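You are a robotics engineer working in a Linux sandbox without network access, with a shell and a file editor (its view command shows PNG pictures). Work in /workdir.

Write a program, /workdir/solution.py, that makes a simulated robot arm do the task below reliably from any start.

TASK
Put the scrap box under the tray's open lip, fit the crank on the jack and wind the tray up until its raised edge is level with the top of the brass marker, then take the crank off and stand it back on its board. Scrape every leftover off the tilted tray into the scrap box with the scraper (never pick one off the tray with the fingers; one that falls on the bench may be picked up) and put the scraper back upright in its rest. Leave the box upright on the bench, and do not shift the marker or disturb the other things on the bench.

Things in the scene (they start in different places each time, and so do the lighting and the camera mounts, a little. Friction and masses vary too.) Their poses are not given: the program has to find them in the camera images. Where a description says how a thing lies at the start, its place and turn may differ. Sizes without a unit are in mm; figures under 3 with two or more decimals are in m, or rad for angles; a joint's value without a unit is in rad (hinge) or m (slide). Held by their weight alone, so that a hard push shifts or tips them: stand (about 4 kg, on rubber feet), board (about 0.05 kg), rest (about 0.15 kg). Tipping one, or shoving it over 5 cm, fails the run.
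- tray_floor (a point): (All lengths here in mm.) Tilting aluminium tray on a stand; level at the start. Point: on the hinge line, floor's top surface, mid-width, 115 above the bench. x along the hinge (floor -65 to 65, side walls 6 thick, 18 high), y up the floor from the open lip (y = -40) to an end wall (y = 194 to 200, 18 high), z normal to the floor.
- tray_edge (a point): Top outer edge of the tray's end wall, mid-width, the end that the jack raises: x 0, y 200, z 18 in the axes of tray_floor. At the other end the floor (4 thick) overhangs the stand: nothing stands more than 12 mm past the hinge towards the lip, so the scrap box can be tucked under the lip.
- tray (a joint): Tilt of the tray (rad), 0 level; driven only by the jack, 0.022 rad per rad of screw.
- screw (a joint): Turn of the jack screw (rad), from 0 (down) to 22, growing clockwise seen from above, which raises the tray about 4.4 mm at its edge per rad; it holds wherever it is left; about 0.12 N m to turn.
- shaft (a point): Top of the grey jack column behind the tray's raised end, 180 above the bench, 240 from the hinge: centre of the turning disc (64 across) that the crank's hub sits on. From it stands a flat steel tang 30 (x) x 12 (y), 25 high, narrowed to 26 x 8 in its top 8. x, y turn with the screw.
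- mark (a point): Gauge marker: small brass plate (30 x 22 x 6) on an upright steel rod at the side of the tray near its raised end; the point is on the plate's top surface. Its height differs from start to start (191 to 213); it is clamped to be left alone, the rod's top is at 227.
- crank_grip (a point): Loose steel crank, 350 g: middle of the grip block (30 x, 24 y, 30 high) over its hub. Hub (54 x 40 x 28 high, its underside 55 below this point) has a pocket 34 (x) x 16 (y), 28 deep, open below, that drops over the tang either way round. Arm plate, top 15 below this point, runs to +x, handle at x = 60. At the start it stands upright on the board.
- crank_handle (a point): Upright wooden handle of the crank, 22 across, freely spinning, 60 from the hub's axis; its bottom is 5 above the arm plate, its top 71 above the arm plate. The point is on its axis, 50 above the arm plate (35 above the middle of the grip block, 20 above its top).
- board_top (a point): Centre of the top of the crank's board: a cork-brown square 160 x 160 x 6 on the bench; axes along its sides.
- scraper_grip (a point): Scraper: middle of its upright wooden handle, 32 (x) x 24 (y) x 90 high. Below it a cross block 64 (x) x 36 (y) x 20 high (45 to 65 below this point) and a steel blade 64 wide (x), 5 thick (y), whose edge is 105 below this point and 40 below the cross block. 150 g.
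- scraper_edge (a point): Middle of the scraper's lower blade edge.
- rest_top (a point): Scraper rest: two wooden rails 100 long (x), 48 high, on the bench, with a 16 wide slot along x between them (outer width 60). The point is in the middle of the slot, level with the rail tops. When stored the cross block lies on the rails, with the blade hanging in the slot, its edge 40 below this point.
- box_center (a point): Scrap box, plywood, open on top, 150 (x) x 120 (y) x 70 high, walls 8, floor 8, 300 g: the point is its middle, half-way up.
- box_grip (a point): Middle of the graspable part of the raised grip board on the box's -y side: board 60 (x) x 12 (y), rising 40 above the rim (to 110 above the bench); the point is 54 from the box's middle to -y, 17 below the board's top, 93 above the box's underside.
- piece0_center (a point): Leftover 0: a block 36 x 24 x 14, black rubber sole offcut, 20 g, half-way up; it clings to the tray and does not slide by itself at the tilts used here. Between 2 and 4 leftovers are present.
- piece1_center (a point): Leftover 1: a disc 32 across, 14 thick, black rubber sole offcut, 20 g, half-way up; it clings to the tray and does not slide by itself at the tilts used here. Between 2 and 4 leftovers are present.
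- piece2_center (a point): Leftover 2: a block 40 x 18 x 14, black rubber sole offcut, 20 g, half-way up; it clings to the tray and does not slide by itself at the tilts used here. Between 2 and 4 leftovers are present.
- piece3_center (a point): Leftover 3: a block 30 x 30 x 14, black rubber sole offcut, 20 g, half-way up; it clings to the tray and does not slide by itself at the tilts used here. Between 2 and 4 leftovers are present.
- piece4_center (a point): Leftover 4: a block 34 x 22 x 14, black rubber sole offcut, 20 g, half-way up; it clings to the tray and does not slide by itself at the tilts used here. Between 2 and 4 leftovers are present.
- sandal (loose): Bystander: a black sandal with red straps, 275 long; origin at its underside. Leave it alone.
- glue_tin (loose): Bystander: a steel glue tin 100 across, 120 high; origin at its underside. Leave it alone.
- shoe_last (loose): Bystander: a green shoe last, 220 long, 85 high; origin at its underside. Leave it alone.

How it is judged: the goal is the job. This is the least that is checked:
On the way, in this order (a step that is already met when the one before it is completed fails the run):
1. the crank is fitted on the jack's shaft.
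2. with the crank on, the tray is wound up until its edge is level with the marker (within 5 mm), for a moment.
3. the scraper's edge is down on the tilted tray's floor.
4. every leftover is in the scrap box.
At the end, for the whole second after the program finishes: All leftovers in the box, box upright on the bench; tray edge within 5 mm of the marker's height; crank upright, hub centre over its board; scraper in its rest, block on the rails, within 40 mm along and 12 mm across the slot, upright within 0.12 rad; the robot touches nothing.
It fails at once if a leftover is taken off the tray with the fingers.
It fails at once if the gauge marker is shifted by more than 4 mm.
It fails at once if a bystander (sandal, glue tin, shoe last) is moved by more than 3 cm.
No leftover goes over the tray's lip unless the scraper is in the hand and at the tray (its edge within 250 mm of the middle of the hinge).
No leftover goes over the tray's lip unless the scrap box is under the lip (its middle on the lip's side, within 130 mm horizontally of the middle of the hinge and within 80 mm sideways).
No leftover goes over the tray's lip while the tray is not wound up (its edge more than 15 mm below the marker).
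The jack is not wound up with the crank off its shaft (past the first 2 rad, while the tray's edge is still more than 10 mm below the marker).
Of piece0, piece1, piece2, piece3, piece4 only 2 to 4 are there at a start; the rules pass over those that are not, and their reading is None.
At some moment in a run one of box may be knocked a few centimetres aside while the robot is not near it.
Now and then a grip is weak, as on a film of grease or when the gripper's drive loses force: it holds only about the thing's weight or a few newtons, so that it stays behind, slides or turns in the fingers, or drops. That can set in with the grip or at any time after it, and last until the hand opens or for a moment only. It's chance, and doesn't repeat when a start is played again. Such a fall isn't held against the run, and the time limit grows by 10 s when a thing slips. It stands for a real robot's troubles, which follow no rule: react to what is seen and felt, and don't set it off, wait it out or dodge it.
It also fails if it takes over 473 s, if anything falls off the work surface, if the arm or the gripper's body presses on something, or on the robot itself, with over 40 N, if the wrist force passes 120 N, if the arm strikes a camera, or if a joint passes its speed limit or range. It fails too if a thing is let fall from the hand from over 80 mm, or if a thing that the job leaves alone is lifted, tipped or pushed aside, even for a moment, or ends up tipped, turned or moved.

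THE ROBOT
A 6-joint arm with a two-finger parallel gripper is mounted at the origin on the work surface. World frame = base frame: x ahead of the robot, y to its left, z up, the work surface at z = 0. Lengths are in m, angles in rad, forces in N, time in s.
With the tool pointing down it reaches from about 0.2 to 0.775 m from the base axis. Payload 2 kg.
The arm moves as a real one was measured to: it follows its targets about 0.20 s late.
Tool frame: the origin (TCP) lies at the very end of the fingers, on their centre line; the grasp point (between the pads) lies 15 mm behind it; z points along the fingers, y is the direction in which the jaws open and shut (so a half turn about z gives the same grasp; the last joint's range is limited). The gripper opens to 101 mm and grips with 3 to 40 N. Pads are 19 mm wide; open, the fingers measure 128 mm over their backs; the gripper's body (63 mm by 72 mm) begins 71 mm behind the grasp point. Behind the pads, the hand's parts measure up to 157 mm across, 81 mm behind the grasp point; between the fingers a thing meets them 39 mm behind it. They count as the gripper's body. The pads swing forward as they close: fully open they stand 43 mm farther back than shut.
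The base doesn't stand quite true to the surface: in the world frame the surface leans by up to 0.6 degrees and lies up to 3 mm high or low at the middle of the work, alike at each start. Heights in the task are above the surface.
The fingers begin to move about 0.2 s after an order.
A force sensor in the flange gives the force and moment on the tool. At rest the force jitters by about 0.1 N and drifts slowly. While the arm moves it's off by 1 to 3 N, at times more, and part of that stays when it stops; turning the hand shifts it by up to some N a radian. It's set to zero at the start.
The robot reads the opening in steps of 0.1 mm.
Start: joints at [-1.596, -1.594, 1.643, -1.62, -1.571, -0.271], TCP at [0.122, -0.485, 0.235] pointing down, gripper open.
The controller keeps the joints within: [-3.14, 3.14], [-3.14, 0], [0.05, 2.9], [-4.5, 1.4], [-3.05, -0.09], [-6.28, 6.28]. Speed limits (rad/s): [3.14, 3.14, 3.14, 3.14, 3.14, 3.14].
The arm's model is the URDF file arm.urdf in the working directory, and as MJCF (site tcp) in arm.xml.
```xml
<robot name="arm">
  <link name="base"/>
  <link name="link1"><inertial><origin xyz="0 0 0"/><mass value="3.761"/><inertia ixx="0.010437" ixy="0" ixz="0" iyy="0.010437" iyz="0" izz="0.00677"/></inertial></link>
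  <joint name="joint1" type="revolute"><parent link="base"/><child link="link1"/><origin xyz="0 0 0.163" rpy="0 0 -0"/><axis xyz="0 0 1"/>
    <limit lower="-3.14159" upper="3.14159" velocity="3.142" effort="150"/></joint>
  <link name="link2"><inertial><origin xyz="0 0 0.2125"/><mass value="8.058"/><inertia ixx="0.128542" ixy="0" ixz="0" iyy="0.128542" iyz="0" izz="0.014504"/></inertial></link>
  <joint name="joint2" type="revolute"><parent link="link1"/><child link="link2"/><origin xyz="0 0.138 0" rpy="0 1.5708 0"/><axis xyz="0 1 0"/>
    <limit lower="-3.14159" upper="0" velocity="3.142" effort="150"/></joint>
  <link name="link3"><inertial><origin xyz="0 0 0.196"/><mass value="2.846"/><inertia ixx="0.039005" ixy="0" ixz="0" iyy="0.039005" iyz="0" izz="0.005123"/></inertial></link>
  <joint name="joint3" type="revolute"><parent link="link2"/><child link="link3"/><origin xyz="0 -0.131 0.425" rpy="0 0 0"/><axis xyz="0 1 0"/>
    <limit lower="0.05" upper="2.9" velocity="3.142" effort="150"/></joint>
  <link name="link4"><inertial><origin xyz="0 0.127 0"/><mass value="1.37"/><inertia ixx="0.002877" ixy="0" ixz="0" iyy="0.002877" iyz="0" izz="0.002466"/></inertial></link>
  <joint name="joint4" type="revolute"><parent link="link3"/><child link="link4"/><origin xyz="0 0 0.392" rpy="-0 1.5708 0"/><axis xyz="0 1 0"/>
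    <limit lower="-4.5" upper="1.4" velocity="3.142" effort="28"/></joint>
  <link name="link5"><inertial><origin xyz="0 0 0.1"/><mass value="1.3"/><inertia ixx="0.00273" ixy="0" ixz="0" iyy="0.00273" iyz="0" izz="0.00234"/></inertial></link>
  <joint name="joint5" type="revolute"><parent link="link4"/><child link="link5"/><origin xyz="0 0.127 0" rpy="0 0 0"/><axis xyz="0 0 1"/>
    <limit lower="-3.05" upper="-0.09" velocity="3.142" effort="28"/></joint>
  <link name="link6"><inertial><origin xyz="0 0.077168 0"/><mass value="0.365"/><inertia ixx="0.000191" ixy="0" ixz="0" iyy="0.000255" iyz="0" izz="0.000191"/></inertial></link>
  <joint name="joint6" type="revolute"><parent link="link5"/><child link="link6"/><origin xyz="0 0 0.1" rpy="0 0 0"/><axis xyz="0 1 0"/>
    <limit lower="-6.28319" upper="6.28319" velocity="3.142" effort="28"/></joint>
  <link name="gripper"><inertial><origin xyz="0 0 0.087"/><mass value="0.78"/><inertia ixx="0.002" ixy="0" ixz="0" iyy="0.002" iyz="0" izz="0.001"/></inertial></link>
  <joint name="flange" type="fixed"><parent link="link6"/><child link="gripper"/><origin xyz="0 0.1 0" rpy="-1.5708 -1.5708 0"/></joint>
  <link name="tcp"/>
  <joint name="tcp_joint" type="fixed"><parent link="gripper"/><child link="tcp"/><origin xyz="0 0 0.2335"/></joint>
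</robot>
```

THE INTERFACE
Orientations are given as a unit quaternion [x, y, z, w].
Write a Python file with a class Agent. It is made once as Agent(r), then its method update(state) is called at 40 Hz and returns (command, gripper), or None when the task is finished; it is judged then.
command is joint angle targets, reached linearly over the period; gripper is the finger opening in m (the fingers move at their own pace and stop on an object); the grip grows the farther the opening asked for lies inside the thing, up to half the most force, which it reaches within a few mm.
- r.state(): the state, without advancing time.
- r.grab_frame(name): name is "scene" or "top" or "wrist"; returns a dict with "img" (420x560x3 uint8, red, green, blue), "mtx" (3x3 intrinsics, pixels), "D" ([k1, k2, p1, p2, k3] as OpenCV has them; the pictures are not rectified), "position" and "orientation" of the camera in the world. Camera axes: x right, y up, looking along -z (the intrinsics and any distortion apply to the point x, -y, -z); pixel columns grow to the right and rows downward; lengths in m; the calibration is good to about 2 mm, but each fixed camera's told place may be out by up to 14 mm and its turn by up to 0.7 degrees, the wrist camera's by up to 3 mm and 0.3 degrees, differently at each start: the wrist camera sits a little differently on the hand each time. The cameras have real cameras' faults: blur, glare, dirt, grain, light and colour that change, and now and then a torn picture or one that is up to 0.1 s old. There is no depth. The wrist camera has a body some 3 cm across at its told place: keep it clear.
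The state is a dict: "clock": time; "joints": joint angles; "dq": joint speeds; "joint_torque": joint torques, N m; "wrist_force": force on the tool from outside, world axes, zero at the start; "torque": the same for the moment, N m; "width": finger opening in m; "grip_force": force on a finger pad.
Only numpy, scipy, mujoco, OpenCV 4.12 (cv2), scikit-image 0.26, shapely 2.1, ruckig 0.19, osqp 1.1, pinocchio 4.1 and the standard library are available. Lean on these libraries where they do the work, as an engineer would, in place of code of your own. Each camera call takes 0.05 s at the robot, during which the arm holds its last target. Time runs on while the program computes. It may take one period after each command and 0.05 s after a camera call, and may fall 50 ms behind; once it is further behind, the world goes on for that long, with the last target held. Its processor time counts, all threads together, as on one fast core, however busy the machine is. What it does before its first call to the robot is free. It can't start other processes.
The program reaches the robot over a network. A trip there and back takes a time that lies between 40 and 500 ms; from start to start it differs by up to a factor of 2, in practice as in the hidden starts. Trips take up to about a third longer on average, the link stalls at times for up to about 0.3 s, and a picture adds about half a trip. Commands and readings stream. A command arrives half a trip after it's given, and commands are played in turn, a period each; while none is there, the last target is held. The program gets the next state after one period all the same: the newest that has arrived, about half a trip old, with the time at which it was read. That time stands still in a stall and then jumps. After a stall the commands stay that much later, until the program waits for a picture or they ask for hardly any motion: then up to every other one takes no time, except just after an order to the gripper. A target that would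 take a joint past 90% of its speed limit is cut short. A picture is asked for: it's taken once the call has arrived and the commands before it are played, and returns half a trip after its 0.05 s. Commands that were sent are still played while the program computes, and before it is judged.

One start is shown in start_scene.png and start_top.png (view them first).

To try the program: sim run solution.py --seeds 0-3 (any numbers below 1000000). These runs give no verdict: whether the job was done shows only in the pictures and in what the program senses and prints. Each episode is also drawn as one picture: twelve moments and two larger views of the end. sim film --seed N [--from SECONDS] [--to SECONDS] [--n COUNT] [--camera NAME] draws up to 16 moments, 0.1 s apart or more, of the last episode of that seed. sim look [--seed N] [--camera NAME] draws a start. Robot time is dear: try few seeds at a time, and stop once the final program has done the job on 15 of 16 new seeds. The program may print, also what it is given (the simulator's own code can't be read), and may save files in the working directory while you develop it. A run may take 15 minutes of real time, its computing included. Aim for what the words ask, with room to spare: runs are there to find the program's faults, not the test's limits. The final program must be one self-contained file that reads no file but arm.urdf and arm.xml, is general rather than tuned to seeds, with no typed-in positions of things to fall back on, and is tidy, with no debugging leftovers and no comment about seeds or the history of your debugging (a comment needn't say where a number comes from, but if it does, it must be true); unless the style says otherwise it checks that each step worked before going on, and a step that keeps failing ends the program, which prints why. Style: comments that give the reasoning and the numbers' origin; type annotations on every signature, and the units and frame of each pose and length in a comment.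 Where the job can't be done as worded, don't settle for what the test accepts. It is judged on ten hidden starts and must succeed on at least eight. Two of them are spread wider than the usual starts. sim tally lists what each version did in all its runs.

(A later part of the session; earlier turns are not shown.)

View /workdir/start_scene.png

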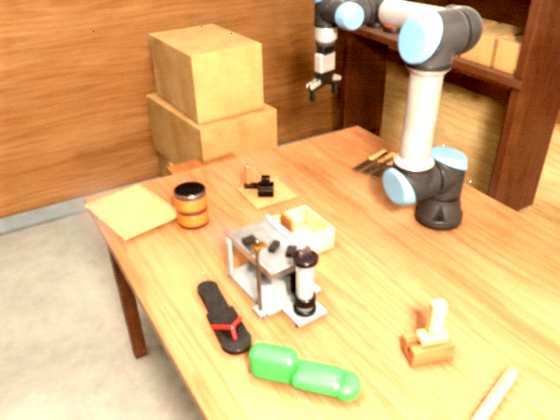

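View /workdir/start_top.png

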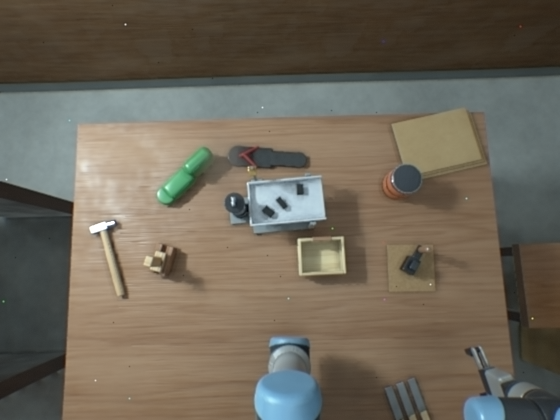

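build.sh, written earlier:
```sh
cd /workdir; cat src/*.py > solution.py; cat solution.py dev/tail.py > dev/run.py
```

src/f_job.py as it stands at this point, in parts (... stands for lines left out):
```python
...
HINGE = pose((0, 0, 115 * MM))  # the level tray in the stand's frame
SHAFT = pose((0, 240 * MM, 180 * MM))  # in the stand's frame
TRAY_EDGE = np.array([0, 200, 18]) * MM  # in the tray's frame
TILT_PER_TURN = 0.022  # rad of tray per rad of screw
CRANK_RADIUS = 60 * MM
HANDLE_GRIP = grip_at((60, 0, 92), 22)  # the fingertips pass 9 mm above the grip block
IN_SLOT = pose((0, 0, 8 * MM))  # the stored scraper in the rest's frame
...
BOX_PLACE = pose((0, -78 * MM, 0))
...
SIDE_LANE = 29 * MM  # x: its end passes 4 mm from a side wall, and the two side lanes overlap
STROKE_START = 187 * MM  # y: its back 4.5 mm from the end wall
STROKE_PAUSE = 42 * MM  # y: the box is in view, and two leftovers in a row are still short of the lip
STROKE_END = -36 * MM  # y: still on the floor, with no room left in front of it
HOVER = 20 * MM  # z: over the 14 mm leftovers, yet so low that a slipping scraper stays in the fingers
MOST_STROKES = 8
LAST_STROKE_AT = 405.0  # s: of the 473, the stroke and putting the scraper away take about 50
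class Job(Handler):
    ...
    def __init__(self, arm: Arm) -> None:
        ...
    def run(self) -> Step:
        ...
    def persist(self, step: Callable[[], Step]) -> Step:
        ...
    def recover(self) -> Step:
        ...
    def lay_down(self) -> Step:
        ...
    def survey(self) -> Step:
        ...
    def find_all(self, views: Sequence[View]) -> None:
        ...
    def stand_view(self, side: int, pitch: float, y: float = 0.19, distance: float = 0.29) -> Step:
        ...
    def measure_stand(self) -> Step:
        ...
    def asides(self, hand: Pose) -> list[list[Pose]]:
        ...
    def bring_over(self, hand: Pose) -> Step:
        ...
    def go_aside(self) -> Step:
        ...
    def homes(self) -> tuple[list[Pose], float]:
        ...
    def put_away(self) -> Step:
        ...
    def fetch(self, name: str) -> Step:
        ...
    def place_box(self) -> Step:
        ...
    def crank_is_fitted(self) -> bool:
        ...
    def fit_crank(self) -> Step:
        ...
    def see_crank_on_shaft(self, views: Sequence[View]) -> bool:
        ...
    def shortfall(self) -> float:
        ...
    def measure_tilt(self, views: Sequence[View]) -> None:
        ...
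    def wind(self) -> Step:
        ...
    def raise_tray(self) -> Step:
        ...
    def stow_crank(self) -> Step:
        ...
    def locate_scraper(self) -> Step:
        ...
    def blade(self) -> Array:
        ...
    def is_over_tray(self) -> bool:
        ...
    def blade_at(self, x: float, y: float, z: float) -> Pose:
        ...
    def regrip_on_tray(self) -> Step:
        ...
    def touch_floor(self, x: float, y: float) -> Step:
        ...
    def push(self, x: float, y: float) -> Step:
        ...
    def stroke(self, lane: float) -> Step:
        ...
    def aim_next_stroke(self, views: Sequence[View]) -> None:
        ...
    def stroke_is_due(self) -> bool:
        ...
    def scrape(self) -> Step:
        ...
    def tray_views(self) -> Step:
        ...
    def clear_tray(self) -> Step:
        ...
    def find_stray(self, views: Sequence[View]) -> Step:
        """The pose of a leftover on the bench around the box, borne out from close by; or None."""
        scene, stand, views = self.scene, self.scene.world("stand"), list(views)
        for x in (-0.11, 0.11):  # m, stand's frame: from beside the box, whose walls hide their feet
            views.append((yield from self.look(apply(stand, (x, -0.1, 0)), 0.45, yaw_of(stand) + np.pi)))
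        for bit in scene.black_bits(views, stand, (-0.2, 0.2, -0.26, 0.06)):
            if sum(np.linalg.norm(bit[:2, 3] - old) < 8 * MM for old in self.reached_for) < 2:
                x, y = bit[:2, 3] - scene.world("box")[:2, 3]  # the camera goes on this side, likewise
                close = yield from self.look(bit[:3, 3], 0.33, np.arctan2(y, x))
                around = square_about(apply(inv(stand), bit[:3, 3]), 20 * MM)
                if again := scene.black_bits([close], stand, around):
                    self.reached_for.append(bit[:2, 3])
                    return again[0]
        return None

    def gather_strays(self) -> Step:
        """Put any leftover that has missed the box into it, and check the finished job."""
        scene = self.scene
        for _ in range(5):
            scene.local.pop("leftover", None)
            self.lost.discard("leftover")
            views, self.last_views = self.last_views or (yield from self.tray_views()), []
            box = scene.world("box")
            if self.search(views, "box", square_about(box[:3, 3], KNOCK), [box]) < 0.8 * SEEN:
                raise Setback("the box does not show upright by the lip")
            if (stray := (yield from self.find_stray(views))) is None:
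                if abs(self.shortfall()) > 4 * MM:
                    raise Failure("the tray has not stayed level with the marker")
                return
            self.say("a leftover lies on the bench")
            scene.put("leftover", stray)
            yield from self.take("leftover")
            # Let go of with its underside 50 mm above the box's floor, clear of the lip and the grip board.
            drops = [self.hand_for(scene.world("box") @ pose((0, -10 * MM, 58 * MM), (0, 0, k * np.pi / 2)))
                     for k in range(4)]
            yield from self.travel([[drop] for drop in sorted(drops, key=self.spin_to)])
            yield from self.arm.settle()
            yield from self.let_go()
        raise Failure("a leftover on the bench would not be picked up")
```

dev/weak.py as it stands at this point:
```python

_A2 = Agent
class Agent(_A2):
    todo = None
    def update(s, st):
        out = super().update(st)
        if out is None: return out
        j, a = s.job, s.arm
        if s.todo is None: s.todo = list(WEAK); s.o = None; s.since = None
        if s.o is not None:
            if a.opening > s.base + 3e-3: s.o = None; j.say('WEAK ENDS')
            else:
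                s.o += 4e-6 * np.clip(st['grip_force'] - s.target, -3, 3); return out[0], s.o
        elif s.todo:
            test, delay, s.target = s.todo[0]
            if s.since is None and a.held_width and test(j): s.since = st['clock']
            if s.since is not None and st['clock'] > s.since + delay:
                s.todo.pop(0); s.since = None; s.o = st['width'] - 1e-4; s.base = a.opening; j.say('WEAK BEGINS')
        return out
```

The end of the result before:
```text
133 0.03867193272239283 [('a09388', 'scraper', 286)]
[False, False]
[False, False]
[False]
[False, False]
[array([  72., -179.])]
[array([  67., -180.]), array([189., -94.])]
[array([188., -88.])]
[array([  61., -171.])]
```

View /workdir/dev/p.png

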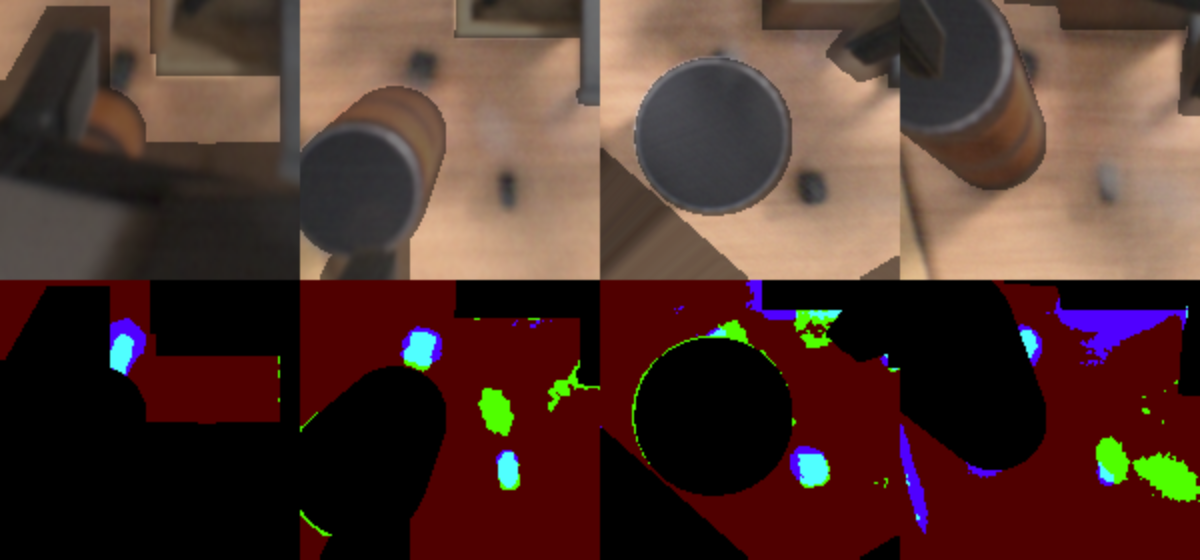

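```bash
cd /workdir && python - <<'E'
p='src/f_job.py'; s=open(p).read()
a=s.index("        for bit in scene.black_bits(views, stand, (-0.2"); b=s.index("    def gather_strays(")
s=s[:a]+'''        for bit in scene.black_bits(views, stand, (-0.2, 0.2, -0.26, 0.06)):
            if sum(np.linalg.norm(bit[:2, 3] - old) < 8 * MM for old in self.reached_for) >= 2:
                continue
            around = square_about(apply(inv(stand), bit[:3, 3]), 20 * MM)
            x, y = bit[:2, 3] - scene.world("box")[:2, 3]
            for turn in (0, 1.5, -1.5):  # rad from the side away from the box; something may be in the way
                close = yield from self.look(bit[:3, 3], 0.33, np.arctan2(y, x) + turn)
                if scene.black_bits([close], stand, around):
                    self.reached_for.append(bit[:2, 3])
                    return (scene.black_bits([close, *views], stand, around) or [bit])[0]
        return None

'''+s[b:]
open(p,'w').write(s)
E
sh dev/build.sh; sed -i "s/s.o = st\['width'\] - 1e-4/s.o = st['width'] + (-1e-4 if s.target else 6e-4)/" dev/weak.py
(cat dev/run.py; echo; echo 'BOX_PLACE = pose((-48 * MM, -78 * MM, 0))') > dev/stray.py
(cat dev/run.py dev/weak.py; echo 'WEAK=[(lambda j: j.held=="scraper" and j.blade_felt,1.0,0)]') > dev/weak_a.py
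(sim run dev/stray.py --seeds 6 > dev/log_stray.txt 2>&1 & sim run dev/weak_a.py --seeds 24 > dev/log_24.txt 2>&1 & for s in 27 28; do sim run dev/run.py --seeds $s > dev/log_$s.txt 2>&1 & done; wait); grep -v "#" dev/log_stray.txt dev/log_2[478].txt -h;  sim tally | tail -4
```

```text
seed 6: ran (232.74 s, 15.72 s of it while the program computed)
  peaks (forces smoothed over 0.04 s; joint_speed as a share of its limit): {'wrist_N': 26.64, 'joint_speed': 0.6}
  printed:
    REC dev/rec/5b4d8c.pkl
    [  9.6 s] survey: done
    [ 26.1 s] the marker is 213.0 mm high
    [ 26.1 s] measure stand: done
    [ 53.9 s] place box: done
    [108.2 s] the tray's edge is -0.4 mm from the marker's height
    [108.2 s] raise tray: done
    [136.4 s] stow crank: done
    [223.0 s] the tray's edge is -0.9 mm from the marker's height
    [223.0 s] clear tray: done
    [231.1 s] a leftover lies on the bench
    [231.1 s] stopped: the leftover lies where the fingers cannot get at it
seed 6 drawn, picture: /workdir/pics/film_42_6.png
1 run
seed 24: ran (260.18 s, 22.77 s of it while the program computed)
  peaks (forces smoothed over 0.04 s; joint_speed as a share of its limit): {'wrist_N': 26.18, 'joint_speed': 0.59}
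  printed:
    REC dev/rec/737082.pkl
    [ 10.2 s] survey: done
    [ 33.4 s] the marker is 202.6 mm high
    [ 33.4 s] measure stand: done
    [ 86.3 s] place box: done
    [141.9 s] the tray's edge is +2.2 mm from the marker's height
    [155.5 s] the tray's edge is +0.8 mm from the marker's height
    [155.5 s] raise tray: done
    [184.1 s] stow crank: done
    [215.7 s] WEAK BEGINS
    [231.7 s] setback: the grip was lost: the opening changed to 26 mm
    [237.0 s] WEAK ENDS
    [238.6 s] setback: the scraper could not be gripped afresh
    [243.9 s] setback: the scraper could not be gripped afresh
    [248.0 s] setback: the scraper could not be gripped afresh
    [253.3 s] setback: the scraper could not be gripped afresh
    [258.4 s] setback: the scraper could not be gripped afresh
    [258.4 s] stopped: 'clear tray' went wrong six times
seed 24 drawn, picture: /workdir/pics/film_41_24.png
1 run
seed 27: ran (250.15 s, 21.78 s of it while the program computed)
  peaks (forces smoothed over 0.04 s; joint_speed as a share of its limit): {'wrist_N': 25.26, 'joint_speed': 0.59}
  printed:
    REC dev/rec/aa64e2.pkl
    [ 10.4 s] survey: done
    [ 32.4 s] the marker is 211.9 mm high
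    [ 32.4 s] measure stand: done
    [ 61.7 s] place box: done
    [120.4 s] the tray's edge is -0.0 mm from the marker's height
    [120.4 s] raise tray: done
    [151.8 s] stow crank: done
    [243.6 s] the tray's edge is +0.3 mm from the marker's height
    [243.6 s] clear tray: done
    [248.5 s] gather strays: done
seed 27 drawn, picture: /workdir/pics/film_39_27.png
1 run
seed 28: ran (278.92 s, 42.62 s of it while the program computed)
  peaks (forces smoothed over 0.04 s; joint_speed as a share of its limit): {'wrist_N': 23.59, 'joint_speed': 0.6}
  printed:
    REC dev/rec/66ecc0.pkl
    [  9.7 s] survey: done
    [ 30.6 s] the marker is 191.8 mm high
    [ 30.6 s] measure stand: done
    [ 77.3 s] place box: done
    [127.0 s] the tray's edge is -0.3 mm from the marker's height
    [127.0 s] raise tray: done
    [155.2 s] stow crank: done
    [180.2 s] setback: the scraper has slipped in the fingers
    [188.2 s] setback: the scraper could not be gripped afresh
    [189.0 s] the scraper has left the fingers
    [209.5 s] the scraper is not where it was expected
    [244.4 s] setback: the fingers did not close on the scraper
    [262.9 s] setback: the fingers did not close on the scraper
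    [269.3 s] setback: no place from which to look at [0.835 0.079 0.082]
    [276.0 s] setback: no place from which to look at [0.835 0.079 0.082]
    [276.0 s] stopped: 'clear tray' went wrong six times
seed 28 drawn, picture: /workdir/pics/film_40_28.png
1 run
version 21, dev/stray.py: 1 runs, on seeds 6; peak wrist force 27 N, highest fall 54 mm, largest shift of a thing to be left alone 0 mm
version 22, dev/run.py: 2 runs, on seeds 27-28; peak wrist force 25 N, highest fall 75 mm, largest shift of a thing to be left alone 0 mm
version 23, dev/weak_a.py: 1 runs, on seeds 24; peak wrist force 26 N, highest fall 60 mm, largest shift of a thing to be left alone 0 mm
The program as it stands hasn't run.
```

```bash
cd /workdir && sed -n '/stow crank/,$p' dev/log_28.txt | head -14;  sed -n '/WEAK BEG/,$p' dev/log_24.txt | head -12; python dev/rec.py 66ecc0 168 190; python dev/rec.py 66ecc0 plot 174 190; cp dev/p.png dev/p1.png;  python dev/rec.py 737082 plot 213 243; sim film --seed 28 --from 178 --to 188 --n 16 --camera wrist;  sim film --seed 24 --from 218 --to 240 --n 16 --camera wrist
```

View /workdir/dev/p1.png

View /workdir/pics/part_17_28.png

View /workdir/pics/part_18_24.png

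```text
    [155.2 s] stow crank: done
    [160.8 s] #search [0.5, 0.5, 0.5] box [576.2, -82.7, 2.0, 0.0, 0.0, -8.5]
    [165.7 s] #search [0.44, 0.44] scraper [504.7, -316.2, 12.3, 0.0, 0.0, 11.7]
    [165.7 s] #search [0.4, 0.4] rest [501.5, -314.8, 4.3, 0.0, 0.0, 10.9]
    [171.7 s] #see_load [] scraper firm 
    [178.8 s] #see_load [0.37, 0.47] scraper slipped [-9.9, 0.2, -3.1, -0.1, 4.3, 0.0]
    [180.2 s] #see_load [0.35, 0.48] scraper slipped [-10.0, 0.2, -2.8, -0.1, 4.3, 0.0]
    [180.2 s] setback: the scraper has slipped in the fingers
    [188.2 s] setback: the scraper could not be gripped afresh
    [189.0 s] the scraper has left the fingers
    [195.4 s] #search [0.53, 0.53, 0.53] box [576.3, -83.0, 2.0, 0.0, 0.0, -8.0]
    [199.8 s] #search [0.47, 0.48] scraper [518.4, 119.1, 15.1, 75.5, 66.3, 61.3]
    [209.5 s] #search [0.32, 0.25] scraper [550.5, 138.2, 49.0, -4.3, 43.7, 165.1]
    [209.5 s] the scraper is not where it was expected
    [215.7 s] WEAK BEGINS
    [220.3 s] #see_load [] scraper firm 
    [220.3 s] #search [0.38, 0.38, 0.38] box [622.0, -186.6, 2.2, 0.0, 0.0, -0.3]
    [220.3 s] #stayed True there 0.37
    [225.8 s] #see_load [] scraper firm 
    [228.4 s] #see_load [] scraper firm 
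    [231.7 s] setback: the grip was lost: the opening changed to 26 mm
    [237.0 s] WEAK ENDS
    [238.6 s] setback: the scraper could not be gripped afresh
    [243.9 s] setback: the scraper could not be gripped afresh
    [248.0 s] setback: the scraper could not be gripped afresh
    [253.3 s] setback: the scraper could not be gripped afresh
picture: /workdir/pics/part_17_28.png
picture: /workdir/pics/part_18_24.png
```

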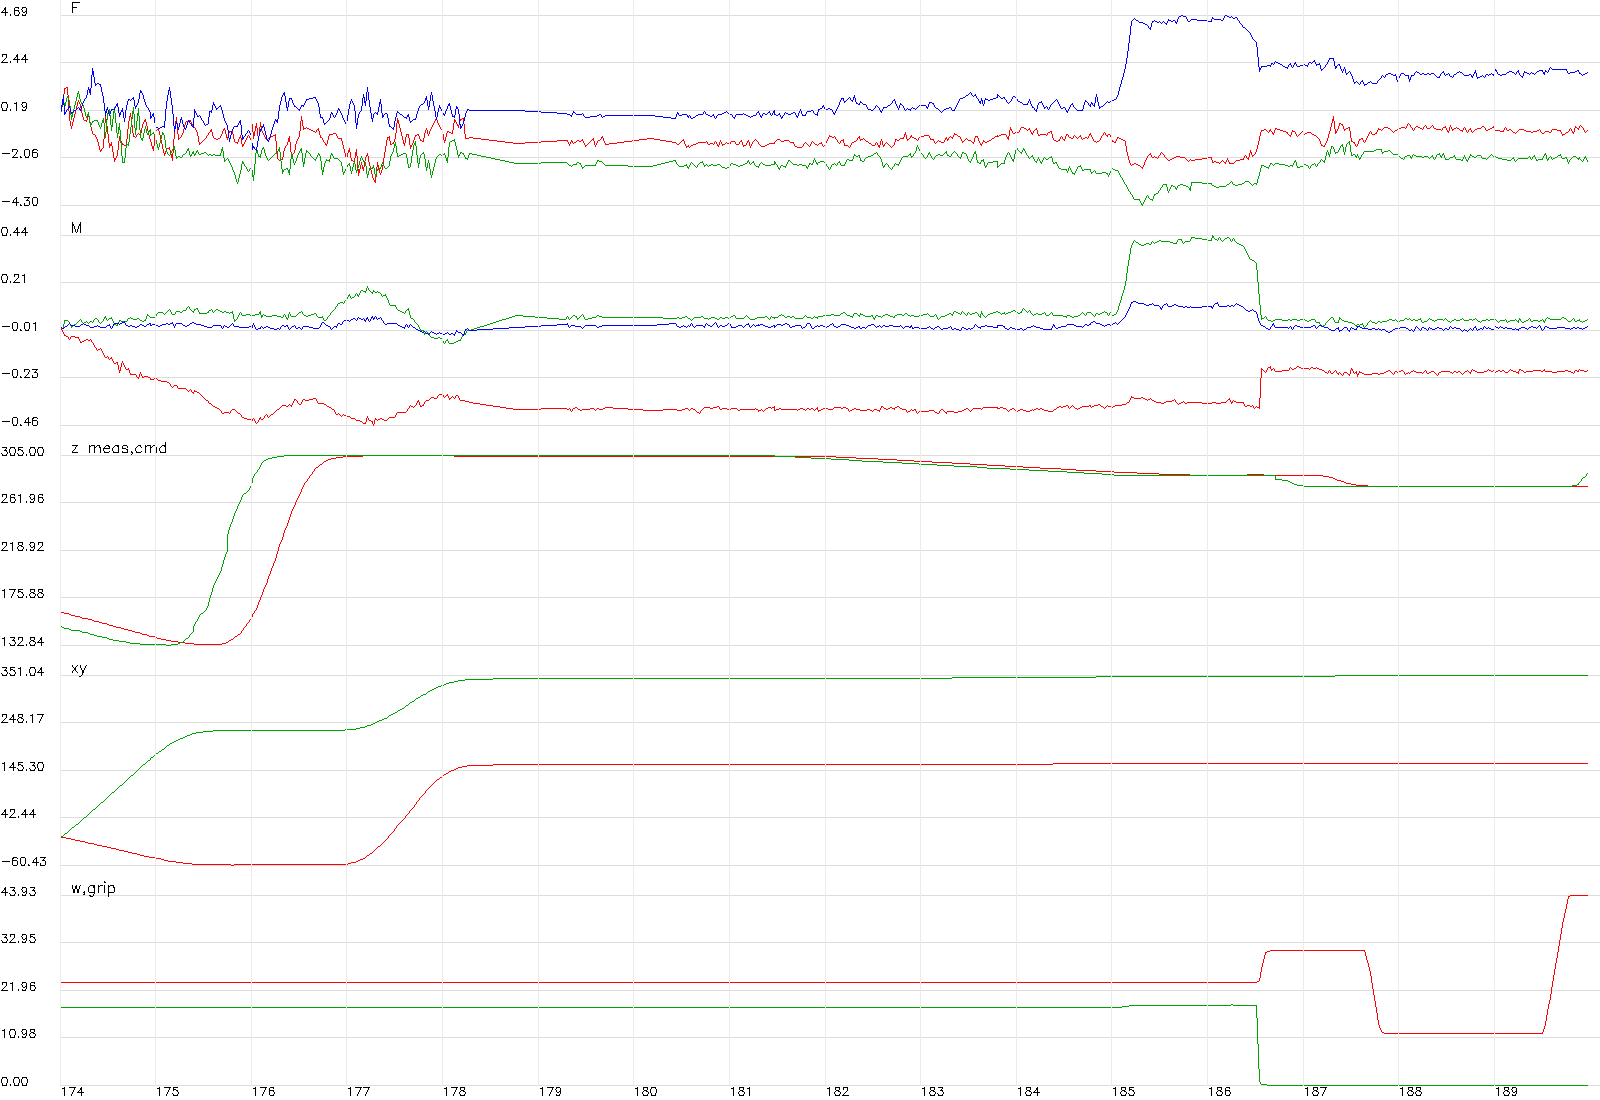

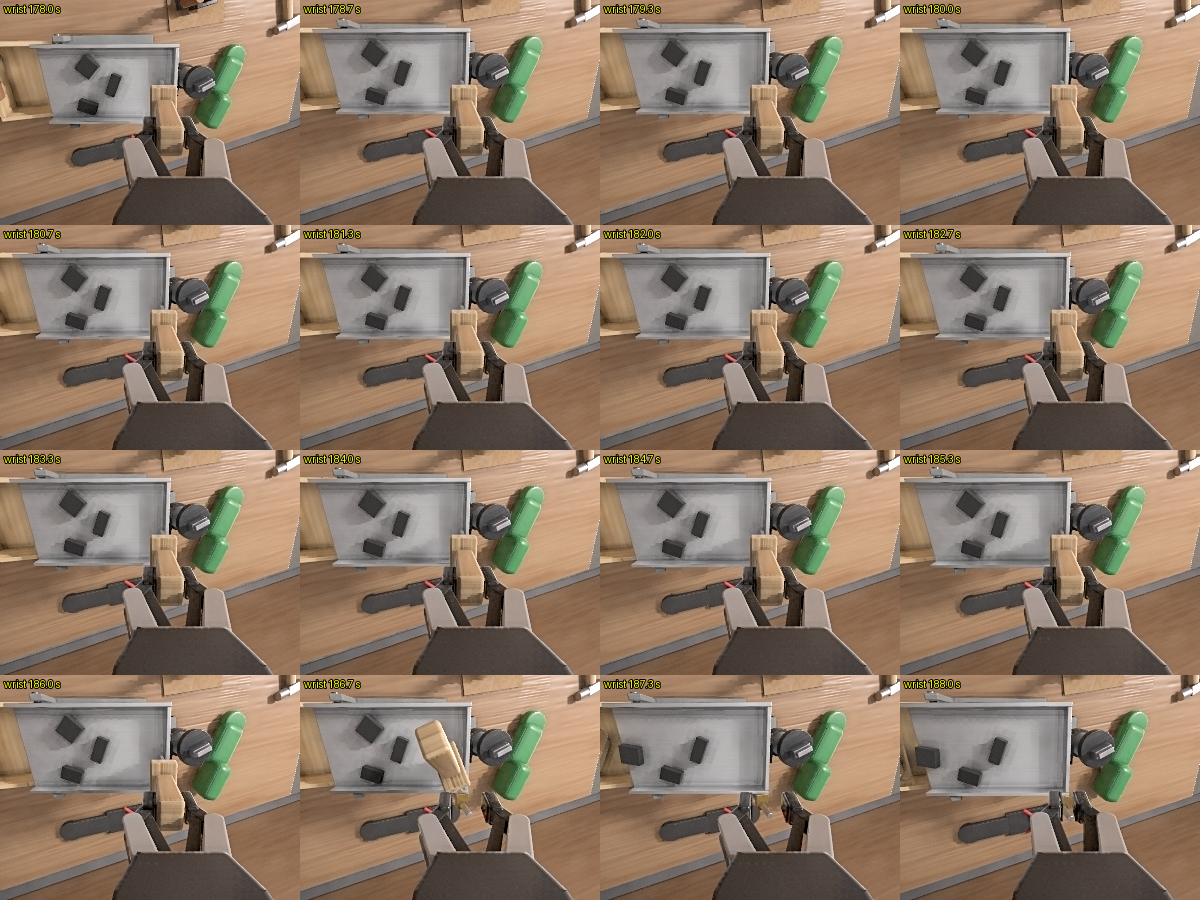

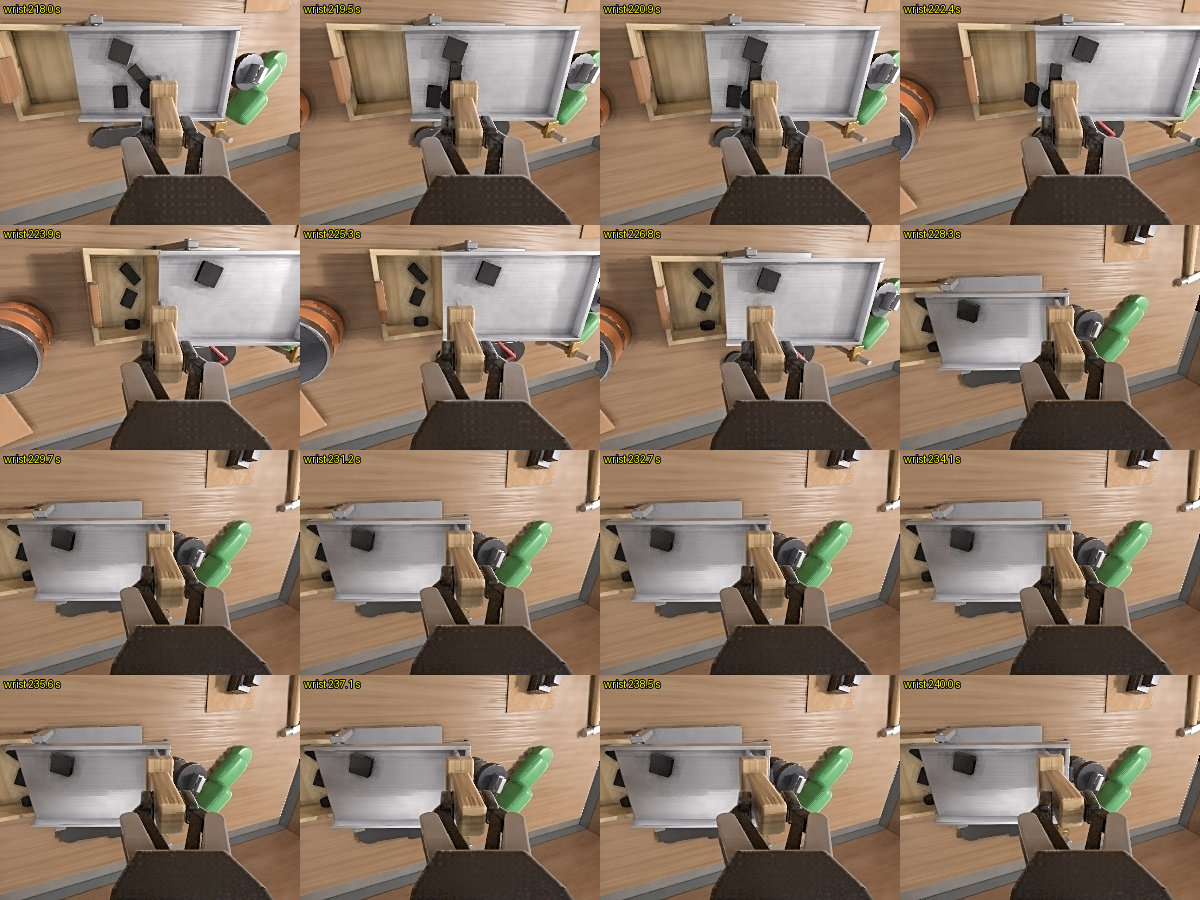

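View /workdir/dev/p.png

View /workdir/pics/film_41_24.png

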